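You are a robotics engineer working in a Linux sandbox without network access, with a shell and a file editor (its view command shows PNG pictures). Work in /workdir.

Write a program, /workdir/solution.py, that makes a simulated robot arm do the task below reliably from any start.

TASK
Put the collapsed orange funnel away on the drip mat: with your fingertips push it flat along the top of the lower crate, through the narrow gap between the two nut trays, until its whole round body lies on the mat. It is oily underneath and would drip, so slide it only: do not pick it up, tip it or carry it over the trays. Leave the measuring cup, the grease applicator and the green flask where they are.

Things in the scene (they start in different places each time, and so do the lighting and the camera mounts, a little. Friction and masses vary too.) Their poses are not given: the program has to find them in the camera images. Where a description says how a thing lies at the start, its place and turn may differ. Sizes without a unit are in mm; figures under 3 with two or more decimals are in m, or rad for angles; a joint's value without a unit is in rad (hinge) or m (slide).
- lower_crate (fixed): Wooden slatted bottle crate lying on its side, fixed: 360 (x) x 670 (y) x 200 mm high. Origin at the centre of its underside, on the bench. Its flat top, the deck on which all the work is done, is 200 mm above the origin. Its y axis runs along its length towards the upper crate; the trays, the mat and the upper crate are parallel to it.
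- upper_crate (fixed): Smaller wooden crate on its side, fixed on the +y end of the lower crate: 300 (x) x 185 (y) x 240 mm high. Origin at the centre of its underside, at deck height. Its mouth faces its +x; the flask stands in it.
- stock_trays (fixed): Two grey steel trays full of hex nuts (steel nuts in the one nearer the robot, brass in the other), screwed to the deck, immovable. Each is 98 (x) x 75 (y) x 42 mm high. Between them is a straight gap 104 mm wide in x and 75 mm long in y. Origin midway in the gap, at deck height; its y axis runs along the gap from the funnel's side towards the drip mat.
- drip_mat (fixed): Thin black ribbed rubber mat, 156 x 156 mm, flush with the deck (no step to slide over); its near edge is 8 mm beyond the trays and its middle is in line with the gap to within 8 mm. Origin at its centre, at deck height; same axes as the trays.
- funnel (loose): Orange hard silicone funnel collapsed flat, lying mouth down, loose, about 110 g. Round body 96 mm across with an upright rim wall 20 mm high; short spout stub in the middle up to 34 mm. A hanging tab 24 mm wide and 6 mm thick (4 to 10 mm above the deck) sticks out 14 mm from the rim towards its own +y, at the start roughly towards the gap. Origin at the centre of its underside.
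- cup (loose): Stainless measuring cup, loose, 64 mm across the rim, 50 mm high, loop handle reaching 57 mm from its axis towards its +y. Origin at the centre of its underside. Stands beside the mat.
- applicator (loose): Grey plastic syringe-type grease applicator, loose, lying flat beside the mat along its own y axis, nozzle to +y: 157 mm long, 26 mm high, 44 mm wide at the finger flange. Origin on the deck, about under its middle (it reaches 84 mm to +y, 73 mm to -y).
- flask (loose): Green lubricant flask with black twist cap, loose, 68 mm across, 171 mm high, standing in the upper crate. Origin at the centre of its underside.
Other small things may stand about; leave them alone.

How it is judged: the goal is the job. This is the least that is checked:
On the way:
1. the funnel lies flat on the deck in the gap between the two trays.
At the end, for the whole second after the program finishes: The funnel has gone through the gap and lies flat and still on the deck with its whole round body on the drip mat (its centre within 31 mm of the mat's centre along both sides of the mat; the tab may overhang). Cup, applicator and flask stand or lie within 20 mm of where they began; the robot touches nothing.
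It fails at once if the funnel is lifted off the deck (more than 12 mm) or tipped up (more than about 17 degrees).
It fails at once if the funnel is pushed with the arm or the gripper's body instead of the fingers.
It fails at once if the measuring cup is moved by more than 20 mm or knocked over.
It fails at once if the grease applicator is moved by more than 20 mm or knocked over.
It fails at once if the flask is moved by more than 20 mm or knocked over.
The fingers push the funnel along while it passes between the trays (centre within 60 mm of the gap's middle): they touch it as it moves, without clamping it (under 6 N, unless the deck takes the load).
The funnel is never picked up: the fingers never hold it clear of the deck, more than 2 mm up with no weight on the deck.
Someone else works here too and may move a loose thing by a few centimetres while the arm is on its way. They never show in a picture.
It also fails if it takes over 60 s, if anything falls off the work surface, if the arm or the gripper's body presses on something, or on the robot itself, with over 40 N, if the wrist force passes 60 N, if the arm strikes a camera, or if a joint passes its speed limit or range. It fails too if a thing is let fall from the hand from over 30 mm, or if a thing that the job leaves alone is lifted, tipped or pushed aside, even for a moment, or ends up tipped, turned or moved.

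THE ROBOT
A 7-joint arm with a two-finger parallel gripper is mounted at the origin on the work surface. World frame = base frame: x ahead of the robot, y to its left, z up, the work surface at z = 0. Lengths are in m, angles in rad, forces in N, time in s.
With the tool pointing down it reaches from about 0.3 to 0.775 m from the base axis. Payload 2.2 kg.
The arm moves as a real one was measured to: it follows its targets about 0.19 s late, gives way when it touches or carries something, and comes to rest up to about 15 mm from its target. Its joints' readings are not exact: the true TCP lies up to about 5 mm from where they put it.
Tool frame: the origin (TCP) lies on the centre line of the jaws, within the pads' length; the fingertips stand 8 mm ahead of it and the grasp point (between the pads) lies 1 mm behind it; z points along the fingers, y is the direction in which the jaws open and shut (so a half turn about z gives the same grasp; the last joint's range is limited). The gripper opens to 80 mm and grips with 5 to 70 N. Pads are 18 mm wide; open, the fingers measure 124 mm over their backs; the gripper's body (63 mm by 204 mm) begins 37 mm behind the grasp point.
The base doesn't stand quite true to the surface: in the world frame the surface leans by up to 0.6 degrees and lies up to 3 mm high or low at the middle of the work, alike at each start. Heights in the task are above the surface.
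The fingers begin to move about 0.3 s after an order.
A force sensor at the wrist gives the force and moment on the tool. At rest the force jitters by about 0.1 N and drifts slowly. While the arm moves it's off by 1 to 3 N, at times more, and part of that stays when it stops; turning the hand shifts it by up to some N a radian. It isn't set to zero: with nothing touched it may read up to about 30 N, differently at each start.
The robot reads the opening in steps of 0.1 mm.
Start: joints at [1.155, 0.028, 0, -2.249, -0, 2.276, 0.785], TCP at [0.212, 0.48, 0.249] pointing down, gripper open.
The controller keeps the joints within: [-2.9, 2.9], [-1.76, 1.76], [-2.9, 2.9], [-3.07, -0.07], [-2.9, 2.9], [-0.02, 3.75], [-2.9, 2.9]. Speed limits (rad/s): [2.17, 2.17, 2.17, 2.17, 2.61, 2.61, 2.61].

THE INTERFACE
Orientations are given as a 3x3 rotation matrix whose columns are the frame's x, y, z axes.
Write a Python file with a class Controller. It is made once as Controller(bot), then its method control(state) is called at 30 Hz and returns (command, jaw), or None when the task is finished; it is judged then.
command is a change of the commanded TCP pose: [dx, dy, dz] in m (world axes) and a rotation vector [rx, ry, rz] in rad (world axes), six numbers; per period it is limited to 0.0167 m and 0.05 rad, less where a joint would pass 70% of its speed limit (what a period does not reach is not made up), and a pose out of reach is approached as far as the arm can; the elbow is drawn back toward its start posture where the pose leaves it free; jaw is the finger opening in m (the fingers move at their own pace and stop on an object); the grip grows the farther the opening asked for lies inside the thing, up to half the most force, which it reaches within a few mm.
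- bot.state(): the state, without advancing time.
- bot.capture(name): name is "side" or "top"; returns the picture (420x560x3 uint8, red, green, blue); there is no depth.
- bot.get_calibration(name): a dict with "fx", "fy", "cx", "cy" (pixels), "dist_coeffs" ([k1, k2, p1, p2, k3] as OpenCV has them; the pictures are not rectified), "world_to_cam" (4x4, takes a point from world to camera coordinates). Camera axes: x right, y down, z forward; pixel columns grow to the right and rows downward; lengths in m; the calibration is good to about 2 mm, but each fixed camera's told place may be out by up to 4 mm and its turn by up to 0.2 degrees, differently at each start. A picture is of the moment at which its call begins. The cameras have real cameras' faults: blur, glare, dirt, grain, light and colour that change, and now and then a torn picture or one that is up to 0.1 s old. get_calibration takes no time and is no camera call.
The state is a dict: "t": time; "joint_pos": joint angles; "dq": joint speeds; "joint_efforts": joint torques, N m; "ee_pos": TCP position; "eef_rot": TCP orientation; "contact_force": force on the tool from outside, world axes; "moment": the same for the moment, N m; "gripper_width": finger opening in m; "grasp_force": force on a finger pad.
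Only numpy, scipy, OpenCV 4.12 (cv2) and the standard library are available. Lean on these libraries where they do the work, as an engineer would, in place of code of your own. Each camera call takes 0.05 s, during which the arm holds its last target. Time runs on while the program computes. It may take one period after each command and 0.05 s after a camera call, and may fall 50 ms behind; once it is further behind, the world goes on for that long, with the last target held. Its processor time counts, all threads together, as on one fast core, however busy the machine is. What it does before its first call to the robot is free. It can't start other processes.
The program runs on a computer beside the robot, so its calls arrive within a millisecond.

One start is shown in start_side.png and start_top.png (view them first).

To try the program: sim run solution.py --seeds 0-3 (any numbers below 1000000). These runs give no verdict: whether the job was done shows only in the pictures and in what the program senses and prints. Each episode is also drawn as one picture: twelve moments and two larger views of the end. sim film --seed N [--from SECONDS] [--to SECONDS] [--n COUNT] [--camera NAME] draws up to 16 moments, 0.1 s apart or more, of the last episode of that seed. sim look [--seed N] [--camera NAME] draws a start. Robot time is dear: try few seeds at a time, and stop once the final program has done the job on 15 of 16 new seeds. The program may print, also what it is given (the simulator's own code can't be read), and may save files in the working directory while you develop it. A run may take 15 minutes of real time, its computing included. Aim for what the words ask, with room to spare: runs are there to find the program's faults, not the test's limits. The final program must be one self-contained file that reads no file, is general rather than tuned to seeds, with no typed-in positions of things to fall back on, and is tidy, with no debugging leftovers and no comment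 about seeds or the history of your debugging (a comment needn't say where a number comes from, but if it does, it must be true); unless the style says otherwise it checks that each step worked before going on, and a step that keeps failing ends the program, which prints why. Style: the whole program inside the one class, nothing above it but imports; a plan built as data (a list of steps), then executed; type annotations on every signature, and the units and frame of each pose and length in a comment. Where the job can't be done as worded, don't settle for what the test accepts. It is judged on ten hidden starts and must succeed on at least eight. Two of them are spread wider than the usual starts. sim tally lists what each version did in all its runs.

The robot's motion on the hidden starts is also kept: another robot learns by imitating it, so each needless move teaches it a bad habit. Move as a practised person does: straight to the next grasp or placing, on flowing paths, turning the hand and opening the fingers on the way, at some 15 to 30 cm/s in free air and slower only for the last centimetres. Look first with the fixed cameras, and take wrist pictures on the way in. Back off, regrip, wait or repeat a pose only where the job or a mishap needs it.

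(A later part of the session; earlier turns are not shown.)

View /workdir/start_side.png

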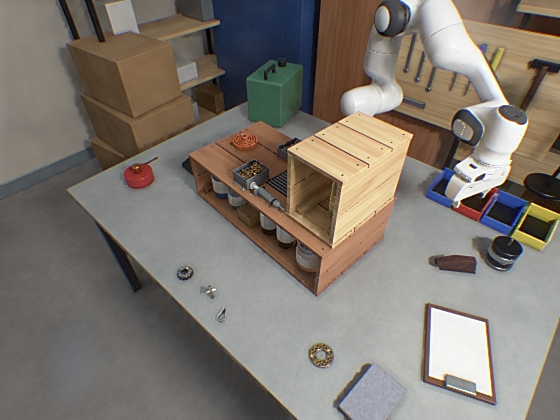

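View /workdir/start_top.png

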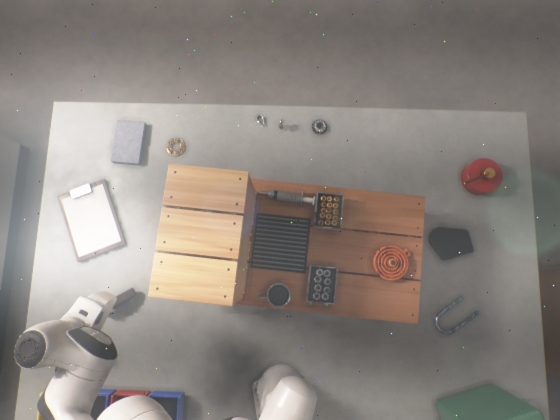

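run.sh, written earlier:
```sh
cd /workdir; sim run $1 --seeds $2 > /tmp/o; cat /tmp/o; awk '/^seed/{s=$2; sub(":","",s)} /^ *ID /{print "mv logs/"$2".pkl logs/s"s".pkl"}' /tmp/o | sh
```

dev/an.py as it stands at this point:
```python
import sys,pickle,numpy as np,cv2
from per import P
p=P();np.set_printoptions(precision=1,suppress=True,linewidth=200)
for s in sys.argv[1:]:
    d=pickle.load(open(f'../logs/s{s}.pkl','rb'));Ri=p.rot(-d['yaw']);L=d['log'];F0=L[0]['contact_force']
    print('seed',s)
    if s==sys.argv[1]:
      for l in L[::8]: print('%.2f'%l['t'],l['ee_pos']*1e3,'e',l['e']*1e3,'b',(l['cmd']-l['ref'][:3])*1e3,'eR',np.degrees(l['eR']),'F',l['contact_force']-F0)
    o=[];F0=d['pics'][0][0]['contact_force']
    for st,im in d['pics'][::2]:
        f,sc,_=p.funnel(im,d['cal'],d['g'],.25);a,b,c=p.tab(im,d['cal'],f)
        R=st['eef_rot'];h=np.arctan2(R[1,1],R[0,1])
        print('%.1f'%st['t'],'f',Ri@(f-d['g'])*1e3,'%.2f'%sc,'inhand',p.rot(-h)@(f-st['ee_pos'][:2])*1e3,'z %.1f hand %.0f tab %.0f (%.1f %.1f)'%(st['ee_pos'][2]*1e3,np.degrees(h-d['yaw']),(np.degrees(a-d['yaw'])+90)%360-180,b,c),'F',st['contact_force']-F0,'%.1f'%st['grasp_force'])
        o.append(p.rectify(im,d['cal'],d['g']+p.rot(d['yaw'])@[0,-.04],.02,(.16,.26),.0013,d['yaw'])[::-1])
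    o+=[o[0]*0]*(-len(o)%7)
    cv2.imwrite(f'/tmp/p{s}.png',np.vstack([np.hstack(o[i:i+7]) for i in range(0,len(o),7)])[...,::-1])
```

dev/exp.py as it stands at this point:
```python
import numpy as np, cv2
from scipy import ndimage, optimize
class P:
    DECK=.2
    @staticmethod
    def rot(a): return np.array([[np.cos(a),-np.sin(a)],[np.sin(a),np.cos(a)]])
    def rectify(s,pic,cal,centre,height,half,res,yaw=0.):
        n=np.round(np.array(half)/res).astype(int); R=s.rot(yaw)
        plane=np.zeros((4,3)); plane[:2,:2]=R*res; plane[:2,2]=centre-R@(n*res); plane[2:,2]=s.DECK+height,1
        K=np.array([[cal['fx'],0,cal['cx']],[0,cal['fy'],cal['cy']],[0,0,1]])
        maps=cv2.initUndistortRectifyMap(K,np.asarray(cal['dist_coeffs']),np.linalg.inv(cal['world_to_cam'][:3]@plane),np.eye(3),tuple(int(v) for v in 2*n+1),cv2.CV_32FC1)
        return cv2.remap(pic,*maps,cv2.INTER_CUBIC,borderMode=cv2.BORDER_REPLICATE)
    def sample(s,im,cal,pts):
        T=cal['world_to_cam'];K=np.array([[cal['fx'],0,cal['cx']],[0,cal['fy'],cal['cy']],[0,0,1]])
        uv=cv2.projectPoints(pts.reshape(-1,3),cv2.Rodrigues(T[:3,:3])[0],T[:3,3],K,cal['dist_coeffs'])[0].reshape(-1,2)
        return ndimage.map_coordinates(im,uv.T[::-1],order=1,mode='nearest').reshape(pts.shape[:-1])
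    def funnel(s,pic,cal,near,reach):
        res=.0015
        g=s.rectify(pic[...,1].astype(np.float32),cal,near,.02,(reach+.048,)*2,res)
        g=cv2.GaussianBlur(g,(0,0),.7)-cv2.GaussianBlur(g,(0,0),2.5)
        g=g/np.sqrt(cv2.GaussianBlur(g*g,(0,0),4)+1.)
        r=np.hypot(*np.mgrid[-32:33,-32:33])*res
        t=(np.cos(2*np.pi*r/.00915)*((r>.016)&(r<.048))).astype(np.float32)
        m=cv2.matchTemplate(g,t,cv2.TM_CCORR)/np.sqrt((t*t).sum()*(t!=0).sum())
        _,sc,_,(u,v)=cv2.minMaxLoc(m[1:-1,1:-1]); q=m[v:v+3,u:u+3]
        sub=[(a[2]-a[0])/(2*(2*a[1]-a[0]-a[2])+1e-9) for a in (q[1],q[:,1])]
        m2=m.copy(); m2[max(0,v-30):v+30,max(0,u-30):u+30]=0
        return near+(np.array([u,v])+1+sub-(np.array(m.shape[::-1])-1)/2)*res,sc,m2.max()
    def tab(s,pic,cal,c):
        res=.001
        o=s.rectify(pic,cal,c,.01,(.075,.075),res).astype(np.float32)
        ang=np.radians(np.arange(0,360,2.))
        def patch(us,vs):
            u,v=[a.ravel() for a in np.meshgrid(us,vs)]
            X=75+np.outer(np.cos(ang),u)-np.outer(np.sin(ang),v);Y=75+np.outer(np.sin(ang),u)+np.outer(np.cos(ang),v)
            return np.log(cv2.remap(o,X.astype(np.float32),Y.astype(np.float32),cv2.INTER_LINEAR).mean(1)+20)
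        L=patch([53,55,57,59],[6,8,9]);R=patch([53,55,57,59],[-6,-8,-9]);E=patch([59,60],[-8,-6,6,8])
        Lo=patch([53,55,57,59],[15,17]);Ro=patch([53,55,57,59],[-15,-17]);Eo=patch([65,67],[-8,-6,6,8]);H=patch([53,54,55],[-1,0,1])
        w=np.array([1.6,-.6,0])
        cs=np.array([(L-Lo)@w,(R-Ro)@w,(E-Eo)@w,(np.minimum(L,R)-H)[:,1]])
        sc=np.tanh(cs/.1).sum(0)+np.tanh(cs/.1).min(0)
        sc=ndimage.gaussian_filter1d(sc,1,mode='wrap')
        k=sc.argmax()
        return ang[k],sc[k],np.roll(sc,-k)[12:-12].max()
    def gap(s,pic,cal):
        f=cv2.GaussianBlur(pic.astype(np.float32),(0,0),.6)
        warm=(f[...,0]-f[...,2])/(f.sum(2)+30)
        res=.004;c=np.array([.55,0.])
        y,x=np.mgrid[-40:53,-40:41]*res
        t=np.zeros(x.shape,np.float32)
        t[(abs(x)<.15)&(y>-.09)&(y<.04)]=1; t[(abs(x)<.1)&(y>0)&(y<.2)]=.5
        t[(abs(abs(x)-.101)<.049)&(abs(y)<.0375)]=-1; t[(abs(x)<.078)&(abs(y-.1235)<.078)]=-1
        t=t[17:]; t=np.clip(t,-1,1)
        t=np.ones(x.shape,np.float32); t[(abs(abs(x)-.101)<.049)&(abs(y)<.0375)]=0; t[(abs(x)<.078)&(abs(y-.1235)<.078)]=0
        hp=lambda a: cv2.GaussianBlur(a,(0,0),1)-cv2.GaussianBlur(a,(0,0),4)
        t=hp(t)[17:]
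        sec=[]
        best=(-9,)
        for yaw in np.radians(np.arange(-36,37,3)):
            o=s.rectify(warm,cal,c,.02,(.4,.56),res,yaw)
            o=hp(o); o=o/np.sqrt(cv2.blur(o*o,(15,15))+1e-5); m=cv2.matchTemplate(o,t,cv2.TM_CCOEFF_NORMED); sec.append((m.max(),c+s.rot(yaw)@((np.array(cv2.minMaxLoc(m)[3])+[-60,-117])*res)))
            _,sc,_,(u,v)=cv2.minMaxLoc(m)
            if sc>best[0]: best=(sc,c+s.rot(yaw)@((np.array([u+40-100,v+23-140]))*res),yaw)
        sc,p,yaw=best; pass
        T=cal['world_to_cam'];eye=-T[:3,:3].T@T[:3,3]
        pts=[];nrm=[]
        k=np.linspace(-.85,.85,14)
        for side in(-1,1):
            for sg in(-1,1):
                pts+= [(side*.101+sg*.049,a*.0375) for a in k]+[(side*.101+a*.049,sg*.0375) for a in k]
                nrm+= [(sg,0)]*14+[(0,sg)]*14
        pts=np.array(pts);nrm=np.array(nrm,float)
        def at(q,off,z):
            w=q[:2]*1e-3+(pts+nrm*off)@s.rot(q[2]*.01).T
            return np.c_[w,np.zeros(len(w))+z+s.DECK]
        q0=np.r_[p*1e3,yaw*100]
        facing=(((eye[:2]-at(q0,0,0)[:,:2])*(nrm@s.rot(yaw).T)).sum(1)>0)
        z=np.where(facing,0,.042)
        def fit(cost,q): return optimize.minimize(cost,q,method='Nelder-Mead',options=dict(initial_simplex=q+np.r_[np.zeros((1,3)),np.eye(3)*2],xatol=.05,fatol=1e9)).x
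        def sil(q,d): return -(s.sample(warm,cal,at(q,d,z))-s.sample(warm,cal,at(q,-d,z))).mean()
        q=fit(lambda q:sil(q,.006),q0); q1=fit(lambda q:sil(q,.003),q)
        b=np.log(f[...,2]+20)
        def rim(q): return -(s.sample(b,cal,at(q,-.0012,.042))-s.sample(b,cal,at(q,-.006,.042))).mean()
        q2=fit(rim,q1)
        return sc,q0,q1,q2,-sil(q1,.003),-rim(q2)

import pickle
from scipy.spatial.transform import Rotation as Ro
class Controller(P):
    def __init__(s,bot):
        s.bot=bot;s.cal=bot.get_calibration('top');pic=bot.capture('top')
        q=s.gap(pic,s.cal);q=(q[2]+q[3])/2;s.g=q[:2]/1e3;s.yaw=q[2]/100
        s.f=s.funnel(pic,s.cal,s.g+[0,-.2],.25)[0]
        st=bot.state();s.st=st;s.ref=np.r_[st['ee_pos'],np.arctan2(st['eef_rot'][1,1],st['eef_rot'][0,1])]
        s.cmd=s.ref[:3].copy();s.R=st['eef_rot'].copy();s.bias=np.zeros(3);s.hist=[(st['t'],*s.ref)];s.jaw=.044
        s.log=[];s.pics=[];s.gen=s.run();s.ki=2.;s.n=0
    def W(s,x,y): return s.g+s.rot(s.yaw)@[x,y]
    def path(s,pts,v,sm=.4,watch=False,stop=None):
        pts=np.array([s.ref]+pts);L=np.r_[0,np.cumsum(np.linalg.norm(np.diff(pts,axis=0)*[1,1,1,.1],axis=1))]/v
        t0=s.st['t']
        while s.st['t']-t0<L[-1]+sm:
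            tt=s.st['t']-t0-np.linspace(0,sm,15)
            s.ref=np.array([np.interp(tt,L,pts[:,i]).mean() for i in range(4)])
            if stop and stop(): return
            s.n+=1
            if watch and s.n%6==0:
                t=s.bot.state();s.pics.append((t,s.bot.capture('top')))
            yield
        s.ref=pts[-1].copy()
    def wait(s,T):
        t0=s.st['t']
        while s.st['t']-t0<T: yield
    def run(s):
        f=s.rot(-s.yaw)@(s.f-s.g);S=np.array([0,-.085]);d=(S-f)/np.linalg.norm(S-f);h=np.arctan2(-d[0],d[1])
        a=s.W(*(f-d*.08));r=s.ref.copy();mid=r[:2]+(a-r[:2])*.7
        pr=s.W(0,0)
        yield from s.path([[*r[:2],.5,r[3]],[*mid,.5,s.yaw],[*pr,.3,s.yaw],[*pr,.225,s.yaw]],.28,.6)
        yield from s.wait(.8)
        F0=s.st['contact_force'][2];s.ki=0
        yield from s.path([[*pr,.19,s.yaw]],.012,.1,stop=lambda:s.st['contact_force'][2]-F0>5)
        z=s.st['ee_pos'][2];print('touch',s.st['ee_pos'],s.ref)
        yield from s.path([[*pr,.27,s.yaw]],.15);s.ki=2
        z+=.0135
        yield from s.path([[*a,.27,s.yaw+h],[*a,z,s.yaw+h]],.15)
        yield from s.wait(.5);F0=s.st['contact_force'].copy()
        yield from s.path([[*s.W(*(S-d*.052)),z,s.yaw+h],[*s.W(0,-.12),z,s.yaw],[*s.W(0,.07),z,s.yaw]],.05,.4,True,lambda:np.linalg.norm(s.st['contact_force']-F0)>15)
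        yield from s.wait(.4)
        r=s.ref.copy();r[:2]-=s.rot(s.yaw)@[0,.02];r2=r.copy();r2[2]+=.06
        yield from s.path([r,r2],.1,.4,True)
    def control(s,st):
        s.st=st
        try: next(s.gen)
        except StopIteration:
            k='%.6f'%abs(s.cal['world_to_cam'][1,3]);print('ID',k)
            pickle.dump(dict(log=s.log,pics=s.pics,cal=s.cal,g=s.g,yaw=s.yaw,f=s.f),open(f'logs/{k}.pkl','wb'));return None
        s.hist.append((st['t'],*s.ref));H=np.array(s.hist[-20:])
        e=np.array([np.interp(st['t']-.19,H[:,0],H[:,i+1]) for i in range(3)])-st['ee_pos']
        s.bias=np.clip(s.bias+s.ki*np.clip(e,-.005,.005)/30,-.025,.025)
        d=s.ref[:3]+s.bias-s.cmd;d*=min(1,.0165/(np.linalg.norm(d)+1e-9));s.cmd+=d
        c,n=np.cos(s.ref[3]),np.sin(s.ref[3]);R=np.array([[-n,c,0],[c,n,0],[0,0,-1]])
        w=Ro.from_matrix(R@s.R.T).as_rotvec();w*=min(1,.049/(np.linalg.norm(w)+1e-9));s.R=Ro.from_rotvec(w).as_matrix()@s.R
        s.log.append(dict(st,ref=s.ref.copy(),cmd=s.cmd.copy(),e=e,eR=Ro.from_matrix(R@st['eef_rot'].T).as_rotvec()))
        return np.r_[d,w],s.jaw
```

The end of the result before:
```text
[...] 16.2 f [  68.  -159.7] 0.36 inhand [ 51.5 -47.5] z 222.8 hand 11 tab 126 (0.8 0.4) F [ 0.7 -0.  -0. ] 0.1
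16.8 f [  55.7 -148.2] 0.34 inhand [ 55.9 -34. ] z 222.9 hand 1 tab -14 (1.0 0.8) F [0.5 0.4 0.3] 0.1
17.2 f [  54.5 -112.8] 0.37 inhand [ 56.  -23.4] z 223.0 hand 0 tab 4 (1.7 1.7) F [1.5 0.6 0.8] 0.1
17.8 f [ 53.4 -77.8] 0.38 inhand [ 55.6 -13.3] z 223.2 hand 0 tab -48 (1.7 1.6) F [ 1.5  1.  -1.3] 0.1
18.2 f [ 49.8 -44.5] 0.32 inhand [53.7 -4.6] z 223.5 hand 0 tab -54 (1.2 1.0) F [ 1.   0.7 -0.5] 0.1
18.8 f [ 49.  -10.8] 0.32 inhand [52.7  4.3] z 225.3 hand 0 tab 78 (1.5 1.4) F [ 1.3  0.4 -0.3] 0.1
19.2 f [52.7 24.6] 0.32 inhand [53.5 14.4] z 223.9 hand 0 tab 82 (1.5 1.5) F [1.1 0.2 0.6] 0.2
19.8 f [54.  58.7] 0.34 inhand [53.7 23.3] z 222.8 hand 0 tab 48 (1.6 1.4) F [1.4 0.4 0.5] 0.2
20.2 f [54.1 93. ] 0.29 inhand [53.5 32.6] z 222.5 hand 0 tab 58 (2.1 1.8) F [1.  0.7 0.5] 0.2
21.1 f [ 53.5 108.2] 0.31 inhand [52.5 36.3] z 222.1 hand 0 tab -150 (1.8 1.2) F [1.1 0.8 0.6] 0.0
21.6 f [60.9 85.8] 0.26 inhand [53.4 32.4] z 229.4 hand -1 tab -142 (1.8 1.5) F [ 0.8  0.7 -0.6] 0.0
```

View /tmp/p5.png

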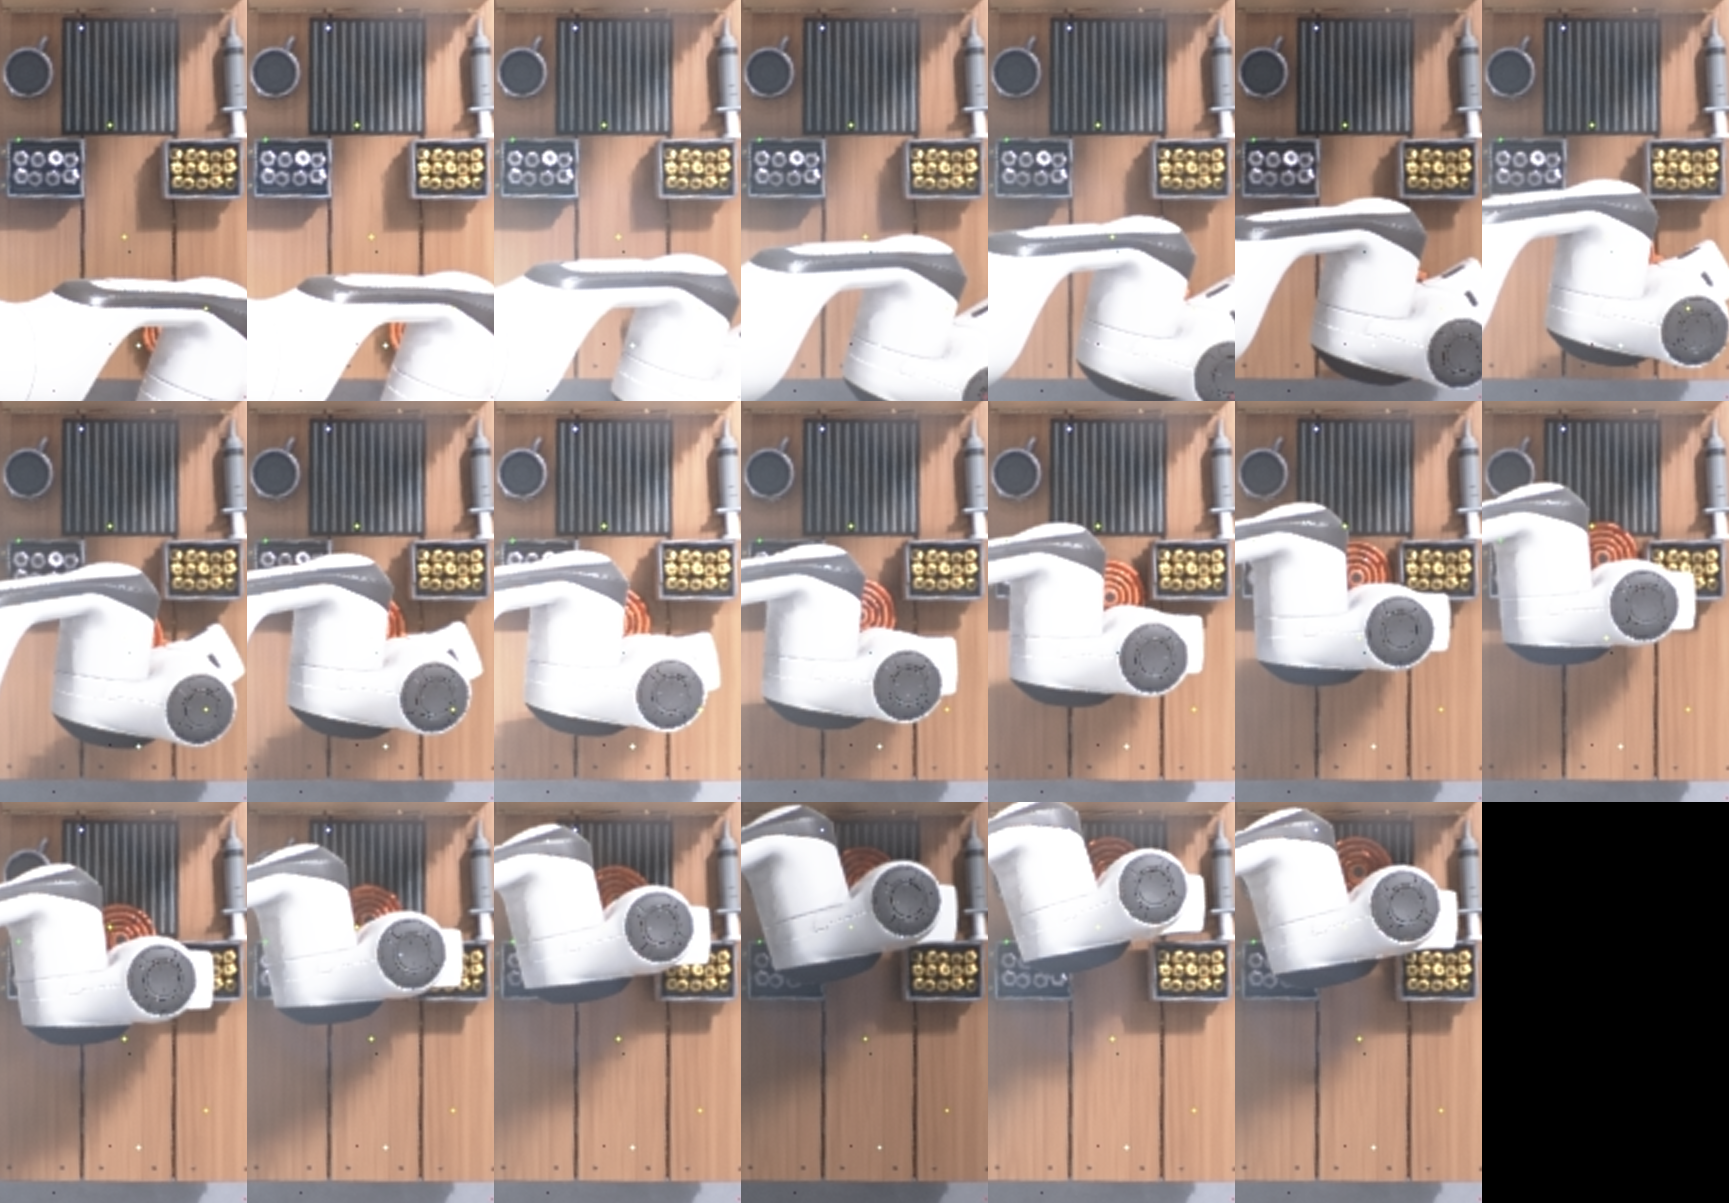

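```bash
cd /workdir/dev; cat > fk.py <<'E'
import numpy as np,pickle
DH=[(0,.333,0),(0,0,-np.pi/2),(0,.316,np.pi/2),(.0825,0,np.pi/2),(-.0825,.384,-np.pi/2),(0,0,np.pi/2),(.088,0,np.pi/2)]
def fk(q):
    T=np.eye(4);o=[]
    for (a,d,al),t in zip(DH,q):
        c,s,ca,sa=np.cos(t),np.sin(t),np.cos(al),np.sin(al)
        T=T@np.array([[c,-s,0,a],[s*ca,c*ca,-sa,-d*sa],[s*sa,c*sa,ca,d*ca],[0,0,0,1]]);o.append(T)
    return o
A=np.linspace(0,2*np.pi,16)
LOBE=np.r_[np.c_[.045*np.cos(A),A*0+.12,.045*np.sin(A)],[[0,.13,0]],np.c_[.055*np.cos(A),A*0+.08,.055*np.sin(A)],[[0,.12,-.1],[-.03,.11,-.1],[.03,.11,-.1]]]
HAND=np.array([[x,y,z] for x in(-.032,.032) for y in np.linspace(-.102,.102,5) for z in(-.038,-.1)]+[[0,y,.008] for y in(-.05,.05)])
def clear(l,g,yaw):
    T=fk(l['joint_pos'])[4];R=np.array([[np.cos(yaw),-np.sin(yaw),0],[np.sin(yaw),np.cos(yaw),0],[0,0,1]]);r=[]
    for P in (LOBE@T[:3,:3].T+T[:3,3],HAND@l['eef_rot'].T+l['ee_pos']):
        Q=(P-[*g,0])@R; r.append(np.linalg.norm(np.maximum(abs(Q-[0,.3,.22])-[.18,.0925,.22],0),axis=1).min())
    return r
if __name__=='__main__':
  for s in (3,4,5):
    d=pickle.load(open(f'../logs/s{s}.pkl','rb'));l=d['log'][-1]
    print((fk(l['joint_pos'])[6]@[0,0,.2104,1])[:3]-l['ee_pos'],np.min([clear(l,d['g'],d['yaw']) for l in d['log']],0))
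E
python3 fk.py
python3 - <<'E'
s=open('exp.py').read()
a=s.index("    def run(s):");b=s.index("    def control(")
s=s[:a]+'''    def run(s):
        f=s.rot(-s.yaw)@(s.f-s.g);r=s.ref.copy()
        ps=[s.W(0,0.01),s.W(-.11 if f[0]>0 else .11,-.235)];mid=r[:2]+(ps[0]-r[:2])*.85
        pre=[[*r[:2],.5,r[3]],[*mid,.5,s.yaw]]
        for pr in ps:
            yield from s.path(pre+[[*pr,.28,s.yaw],[*pr,.222,s.yaw]],.3,.5)
            yield from s.wait(.6)
            F0=s.st['contact_force'][2]
            yield from s.path([[*pr,.19,s.yaw]],.015,.1,stop=lambda:s.st['contact_force'][2]-F0>4)
            R=s.st['eef_rot'];print('touch',s.st['ee_pos'].round(4),round(s.st['ee_pos'][2]-abs(R[2,1])*.03-abs(R[2,0])*.009-.208,4))
            pre=[[*pr,.28,s.yaw]]
'''+s[b:]
s=s.replace("d=s.ref[:3]+s.bias-s.cmd","d=s.ref[:3]+s.bias+.8*np.clip(e,-.01,.01)-s.cmd").replace("s.ki=2.;","s.ki=3.;s.rb=np.zeros(3);")
s=s.replace("w=Ro.from_matrix(R@s.R.T).as_rotvec();","s.rb[:2]+=2/30*Ro.from_matrix(R@st['eef_rot'].T).as_rotvec()[:2];w=Ro.from_matrix(Ro.from_rotvec(s.rb).as_matrix()@R@s.R.T).as_rotvec();")
open('exp2.py','w').write(s)
E
sh run.sh dev/exp2.py 9-14 | grep -v drawn; python3 - <<'E'
import pickle,numpy as np
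np.set_printoptions(precision=1,suppress=True,linewidth=200)
for l in pickle.load(open('../logs/s10.pkl','rb'))['log'][::5]: print('%.2f'%l['t'],l['ee_pos']*1e3,'e',l['e']*1e3,'b',(l['cmd']-l['ref'][:3])*1e3,'eR',np.degrees(l['eR']))
E
```

```text
[-9.80658031e-06 -8.16812473e-06  7.99898189e-04] [0.00052907 0.04940354]
[-1.01036387e-05 -6.37891564e-06  7.99910761e-04] [0.01464547 0.05439366]
[-8.12315232e-06 -7.78542914e-06  7.99920872e-04] [0.03781194 0.01801303]
seed 9: ran (10.88 s)
  peaks (forces smoothed over 0.04 s; joint_speed as a share of its limit): {'wrist_N': 23.3, 'joint_speed': 0.55}
  printed:
    touch [ 0.4449 -0.1369  0.2102] 0.0022
    touch [ 0.5762 -0.3708  0.2119] 0.0038
    ID 0.569369
seed 10: ran (10.92 s)
  peaks (forces smoothed over 0.04 s; joint_speed as a share of its limit): {'wrist_N': 8.06, 'joint_speed': 0.32}
  printed:
    touch [ 0.4662 -0.1441  0.2102] 0.002
    touch [ 0.3301 -0.3746  0.212 ] 0.0038
    ID 0.538685
seed 11: ran (10.55 s)
  peaks (forces smoothed over 0.04 s; joint_speed as a share of its limit): {'wrist_N': 7.79, 'joint_speed': 0.32}
  printed:
    touch [0.4237 0.0137 0.2092] 0.0011
    touch [ 0.2803 -0.2136  0.2109] 0.0029
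    ID 0.559982
seed 12: ran (11.17 s, 0.09 s of it while the program computed)
  peaks (forces smoothed over 0.04 s; joint_speed as a share of its limit): {'wrist_N': 7.9, 'joint_speed': 0.57}
  printed:
    touch [ 0.5823 -0.0956  0.2099] 0.0018
    touch [ 0.6691 -0.3501  0.2116] 0.0035
    ID 0.560446
seed 13: ran (10.88 s)
  peaks (forces smoothed over 0.04 s; joint_speed as a share of its limit): {'wrist_N': 7.36, 'joint_speed': 0.31}
  printed:
    touch [0.6282 0.0145 0.209 ] 0.001
    touch [ 0.5024 -0.2224  0.2105] 0.0022
    ID 0.555383
seed 14: ran (10.78 s)
  peaks (forces smoothed over 0.04 s; joint_speed as a share of its limit): {'wrist_N': 8.01, 'joint_speed': 0.46}
  printed:
    touch [0.515  0.0247 0.2093] 0.0011
    touch [ 0.6512 -0.2066  0.2107] 0.0027
    ID 0.539057
6 run
0.05 [211.7 479.4 248.2] e [0. 0. 0.] b [0. 0. 0.] eR [ 0.1 -0.1 -0. ]
0.22 [211.7 479.4 248.2] e [-0.  0. -0.] b [-0.  0. -0.] eR [ 0.1 -0.1  0. ]
0.38 [211.9 479.8 249.2] e [-0.2 -0.4  6.3] b [-0.2 -0.4  6.4] eR [ 0. -0.  0.]
0.55 [212.7 481.7 265.7] e [-1.  -2.4 12.7] b [-1.2 -2.8 11.8] eR [-0.1  0.1  0. ]
0.72 [212.8 482.  308.3] e [-1.2 -2.6  8.4] b [-1.9 -4.4 13.1] eR [-0.2  0.1  0. ]
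0.88 [211.5 479.  363.6] e [0.2 0.4 2.7] b [-1.1 -2.5 10.6] eR [-0.5  0.2  0. ]
1.05 [210.2 476.1 416.2] e [1.5 3.3 0.1] b [0.4 1.  8.8] eR [-0.8  0.3  0.3]
1.22 [211.1 473.6 458.3] e [ 3.1 -0.5  1.1] b [ 3.  -1.1 10. ] eR [-0.7  0.3  1.1]
1.38 [220.5 460.3 486.9] e [ 2.1 -7.8  0.3] b [ 3.7 -9.1  9.7] eR [-0.2 -0.1  2. ]
1.55 [241.1 427.4 503.6] e [-4.1 -9.8 -4.2] b [ -2.  -13.1   5.2] eR [ 0.3 -0.4  2.7]
1.72 [262.1 380.7 508.5] e [-6.4 -8.7 -8.5] b [ -6.3 -14.8  -0.7] eR [ 0.4 -0.4  3.1]
1.88 [276.9 329.6 504.2] e [-2.3 -3.8 -4.2] b [ -5.  -13.2   0.3] eR [ 0.6 -0.5  3.2]
2.05 [293.5 281.3 502.2] e [ 0.1 -1.7 -2.2] b [ -3.3 -12.7   0.6] eR [ 0.2 -0.3  3.2]
2.22 [313.4 234.4 501.8] e [-0.8 -1.  -1.8] b [ -4.3 -12.8  -0.1] eR [-0.2  0.   3.2]
2.38 [332.2 187.2 500.4] e [-0.7 -0.  -0.4] b [ -4.6 -12.2   0.5] eR [-0.3  0.1  3.2]
2.55 [349.7 140.6 499.9] e [0.7 0.4 0.1] b [ -3.4 -11.8   0.9] eR [-0.4  0.2  3.1]
2.72 [366.8  94.1 498.2] e [2.6 0.7 1.8] b [ -1.1 -11.2   2.7] eR [-0.5  0.3  3. ]
2.88 [381.9  47.2 496.7] e [6.4 1.4 3.3] b [  4.2 -10.1   5.4] eR [-0.6  0.2  2.8]
3.05 [398.8   2.2 498.9] e [ 8.   1.1 -0.4] b [ 8.  -9.7  3.1] eR [-0.8  0.1  2.3]
3.22 [417.9 -36.1 489.4] e [ 4.6  1.2 -4.5] b [ 7.8 -9.  -1.8] eR [-0.6  0.1  1.7]
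3.38 [436.  -66.4 463.3] e [-1.3  1.8 -6.2] b [ 3.6 -7.8 -5.6] eR [ 0.3 -0.1  1.1]
3.55 [447.1 -88.9 421.1] e [-3.5  2.6 -5.4] b [ 0.2 -6.  -7.5] eR [ 1.3 -0.4  0.8]
3.72 [ 451.6 -106.9  372.3] e [-0.1  1.3 -2. ] b [ 2.2 -6.  -6.5] eR [ 1.6 -0.6  0.5]
3.88 [ 456.5 -122.9  327.1] e [ 2.5 -0.8 -2.5] b [ 5.1 -7.8 -7.8] eR [ 0.8 -0.3  0.4]
4.05 [ 463.1 -136.7  283.4] e [ 1.   0.4 -4.2] b [  4.8  -6.9 -11.1] eR [0.  0.  0.4]
4.22 [ 466.9 -146.   243.2] e [-0.   3.1  2.5] b [ 4.1 -3.8 -6.1] eR [-0.  -0.3  0.5]
4.38 [ 468.1 -147.5  219.5] e [-0.8  3.5  7. ] b [ 3.3 -1.6 -0.1] eR [ 0.4 -0.9  0.5]
4.55 [ 469.6 -144.6  216.5] e [-2.3  0.6  5.5] b [ 1.3 -3.1  1.3] eR [ 0.5 -0.9  0.2]
4.72 [ 469.7 -146.   218.4] e [-2.4  2.   3.6] b [-0.1 -1.4  2. ] eR [ 0.5 -0.6  0.4]
4.88 [ 469.1 -147.2  220.3] e [-1.8  3.2  1.7] b [-0.7  1.1  1.6] eR [ 0.3 -0.4  0.5]
5.05 [ 468.4 -144.7  220.6] e [-1.1  0.7  1.4] b [-0.8  0.1  2.1] eR [ 0.1 -0.2  0.5]
5.22 [ 468.1 -143.7  220.3] e [-0.8 -0.3  1.3] b [-1.  -0.9  2.7] eR [-0.  -0.1  0.5]
5.38 [ 467.4 -144.8  219.5] e [-0.1  0.8 -0.4] b [-0.7  0.2  1.4] eR [-0.1  0.1  0.5]
5.55 [ 466.6 -144.3  217.8] e [ 0.7  0.3 -1.2] b [0.2 0.1 0.3] eR [-0.2  0.2  0.5]
5.72 [ 466.  -142.7  216. ] e [ 1.3 -1.3 -1.9] b [ 1.3 -1.5 -1. ] eR [-0.3  0.3  0.5]
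5.88 [ 465.9 -143.1  213.9] e [ 1.4 -0.9 -2.3] b [ 2.1 -1.8 -2.5] eR [-0.3  0.4  0.5]
6.05 [ 466.2 -144.1  210.2] e [ 1.1  0.1 -1.1] b [ 2.5 -1.  -2.3] eR [-0.2  0.3  0.5]
6.22 [ 466.5 -144.1  210.3] e [ 0.8  0.1 -3.7] b [ 2.6 -1.  -5.8] eR [-0.2  0.4  0.5]
6.38 [ 466.6 -144.1  210.5] e [0.7 0.1 3.1] b [ 2.9 -1.  -0.9] eR [-0.2  0.4  0.5]
6.55 [ 469.8 -144.7  218.3] e [-3.5 -0.9 16.1] b [-1.2 -1.9  7.2] eR [-0.2  0.7  0.4]
6.72 [ 466.9 -154.5  245.7] e [-8.4 -4.4 11.7] b [-7.5 -6.3  9.7] eR [-0.4  0.7  0.7]
6.88 [ 448.7 -182.6  274.3] e [-5.9 -3.   1.7] b [-8.1 -7.2  5.1] eR [-0.3  0.9  0.8]
7.05 [ 423.  -225.8  286.8] e [-3.5  0.6 -6.8] b [-8.2 -4.6 -3.5] eR [-0.1  1.2  1.1]
7.22 [ 392.8 -267.3  280.3] e [ 1.4 -1.  -0.3] b [-4.7 -5.8  0.1] eR [-0.4  0.4  1.2]
7.38 [ 365.6 -305.3  276.9] e [ 3.3 -6.   2.9] b [ -1.8 -11.7   3.8] eR [-0.5  0.2  1.1]
7.55 [ 343.4 -342.6  275.5] e [ 5.1 -3.4 -5.3] b [  1.7 -11.8  -3.4] eR [-0.2 -0.1  1. ]
7.72 [ 330.3 -368.4  259.5] e [ 5.5  1.  -7.3] b [ 4.5 -8.5 -7.5] eR [ 0.2 -0.5  0.8]
7.88 [ 328.8 -378.1  233.5] e [2.3 2.8 0.7] b [ 3.8 -6.1 -2.3] eR [ 0.2 -1.1  0.7]
8.05 [ 332.2 -378.   217.7] e [-1.1  2.5  4.7] b [ 1.2 -4.8  2.7] eR [ 0.1 -1.6  0.5]
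8.22 [ 333.2 -377.5  217.8] e [-2.1  2.1  4.2] b [-0.6 -4.1  4.6] eR [ 0.1 -1.5  0.4]
8.38 [ 331.8 -379.8  221.3] e [-0.7  4.3  0.7] b [-0.1 -0.6  2.9] eR [ 0.1 -1.   0.5]
8.55 [ 331.5 -378.6  222.3] e [-0.4  3.1 -0.3] b [-0.   0.4  2. ] eR [ 0.  -0.5  0.6]
8.72 [ 332.2 -375.7  220.6] e [-1.1  0.3  1.4] b [-1.  -1.3  3.7] eR [-0.  -0.3  0.5]
8.88 [ 331.6 -375.9  219.8] e [-0.5  0.5  0.3] b [-1.  -1.   3.3] eR [-0.1 -0.1  0.5]
9.05 [ 330.5 -376.5  218.9] e [ 0.6  1.1 -1.3] b [ 0.  -0.   1.7] eR [-0.   0.1  0.5]
9.22 [ 330.6 -374.8  216.5] e [ 0.5 -0.7 -1.4] b [ 0.3 -1.3  0.9] eR [-0.   0.2  0.5]
9.38 [ 330.6 -373.5  214.7] e [ 0.5 -2.  -2.1] b [ 0.5 -3.2 -0.5] eR [0.  0.3 0.4]
9.55 [ 330.  -374.3  212.8] e [ 1.1 -1.1 -2.7] b [ 1.4 -3.3 -2.3] eR [0.1 0.4 0.5]
```

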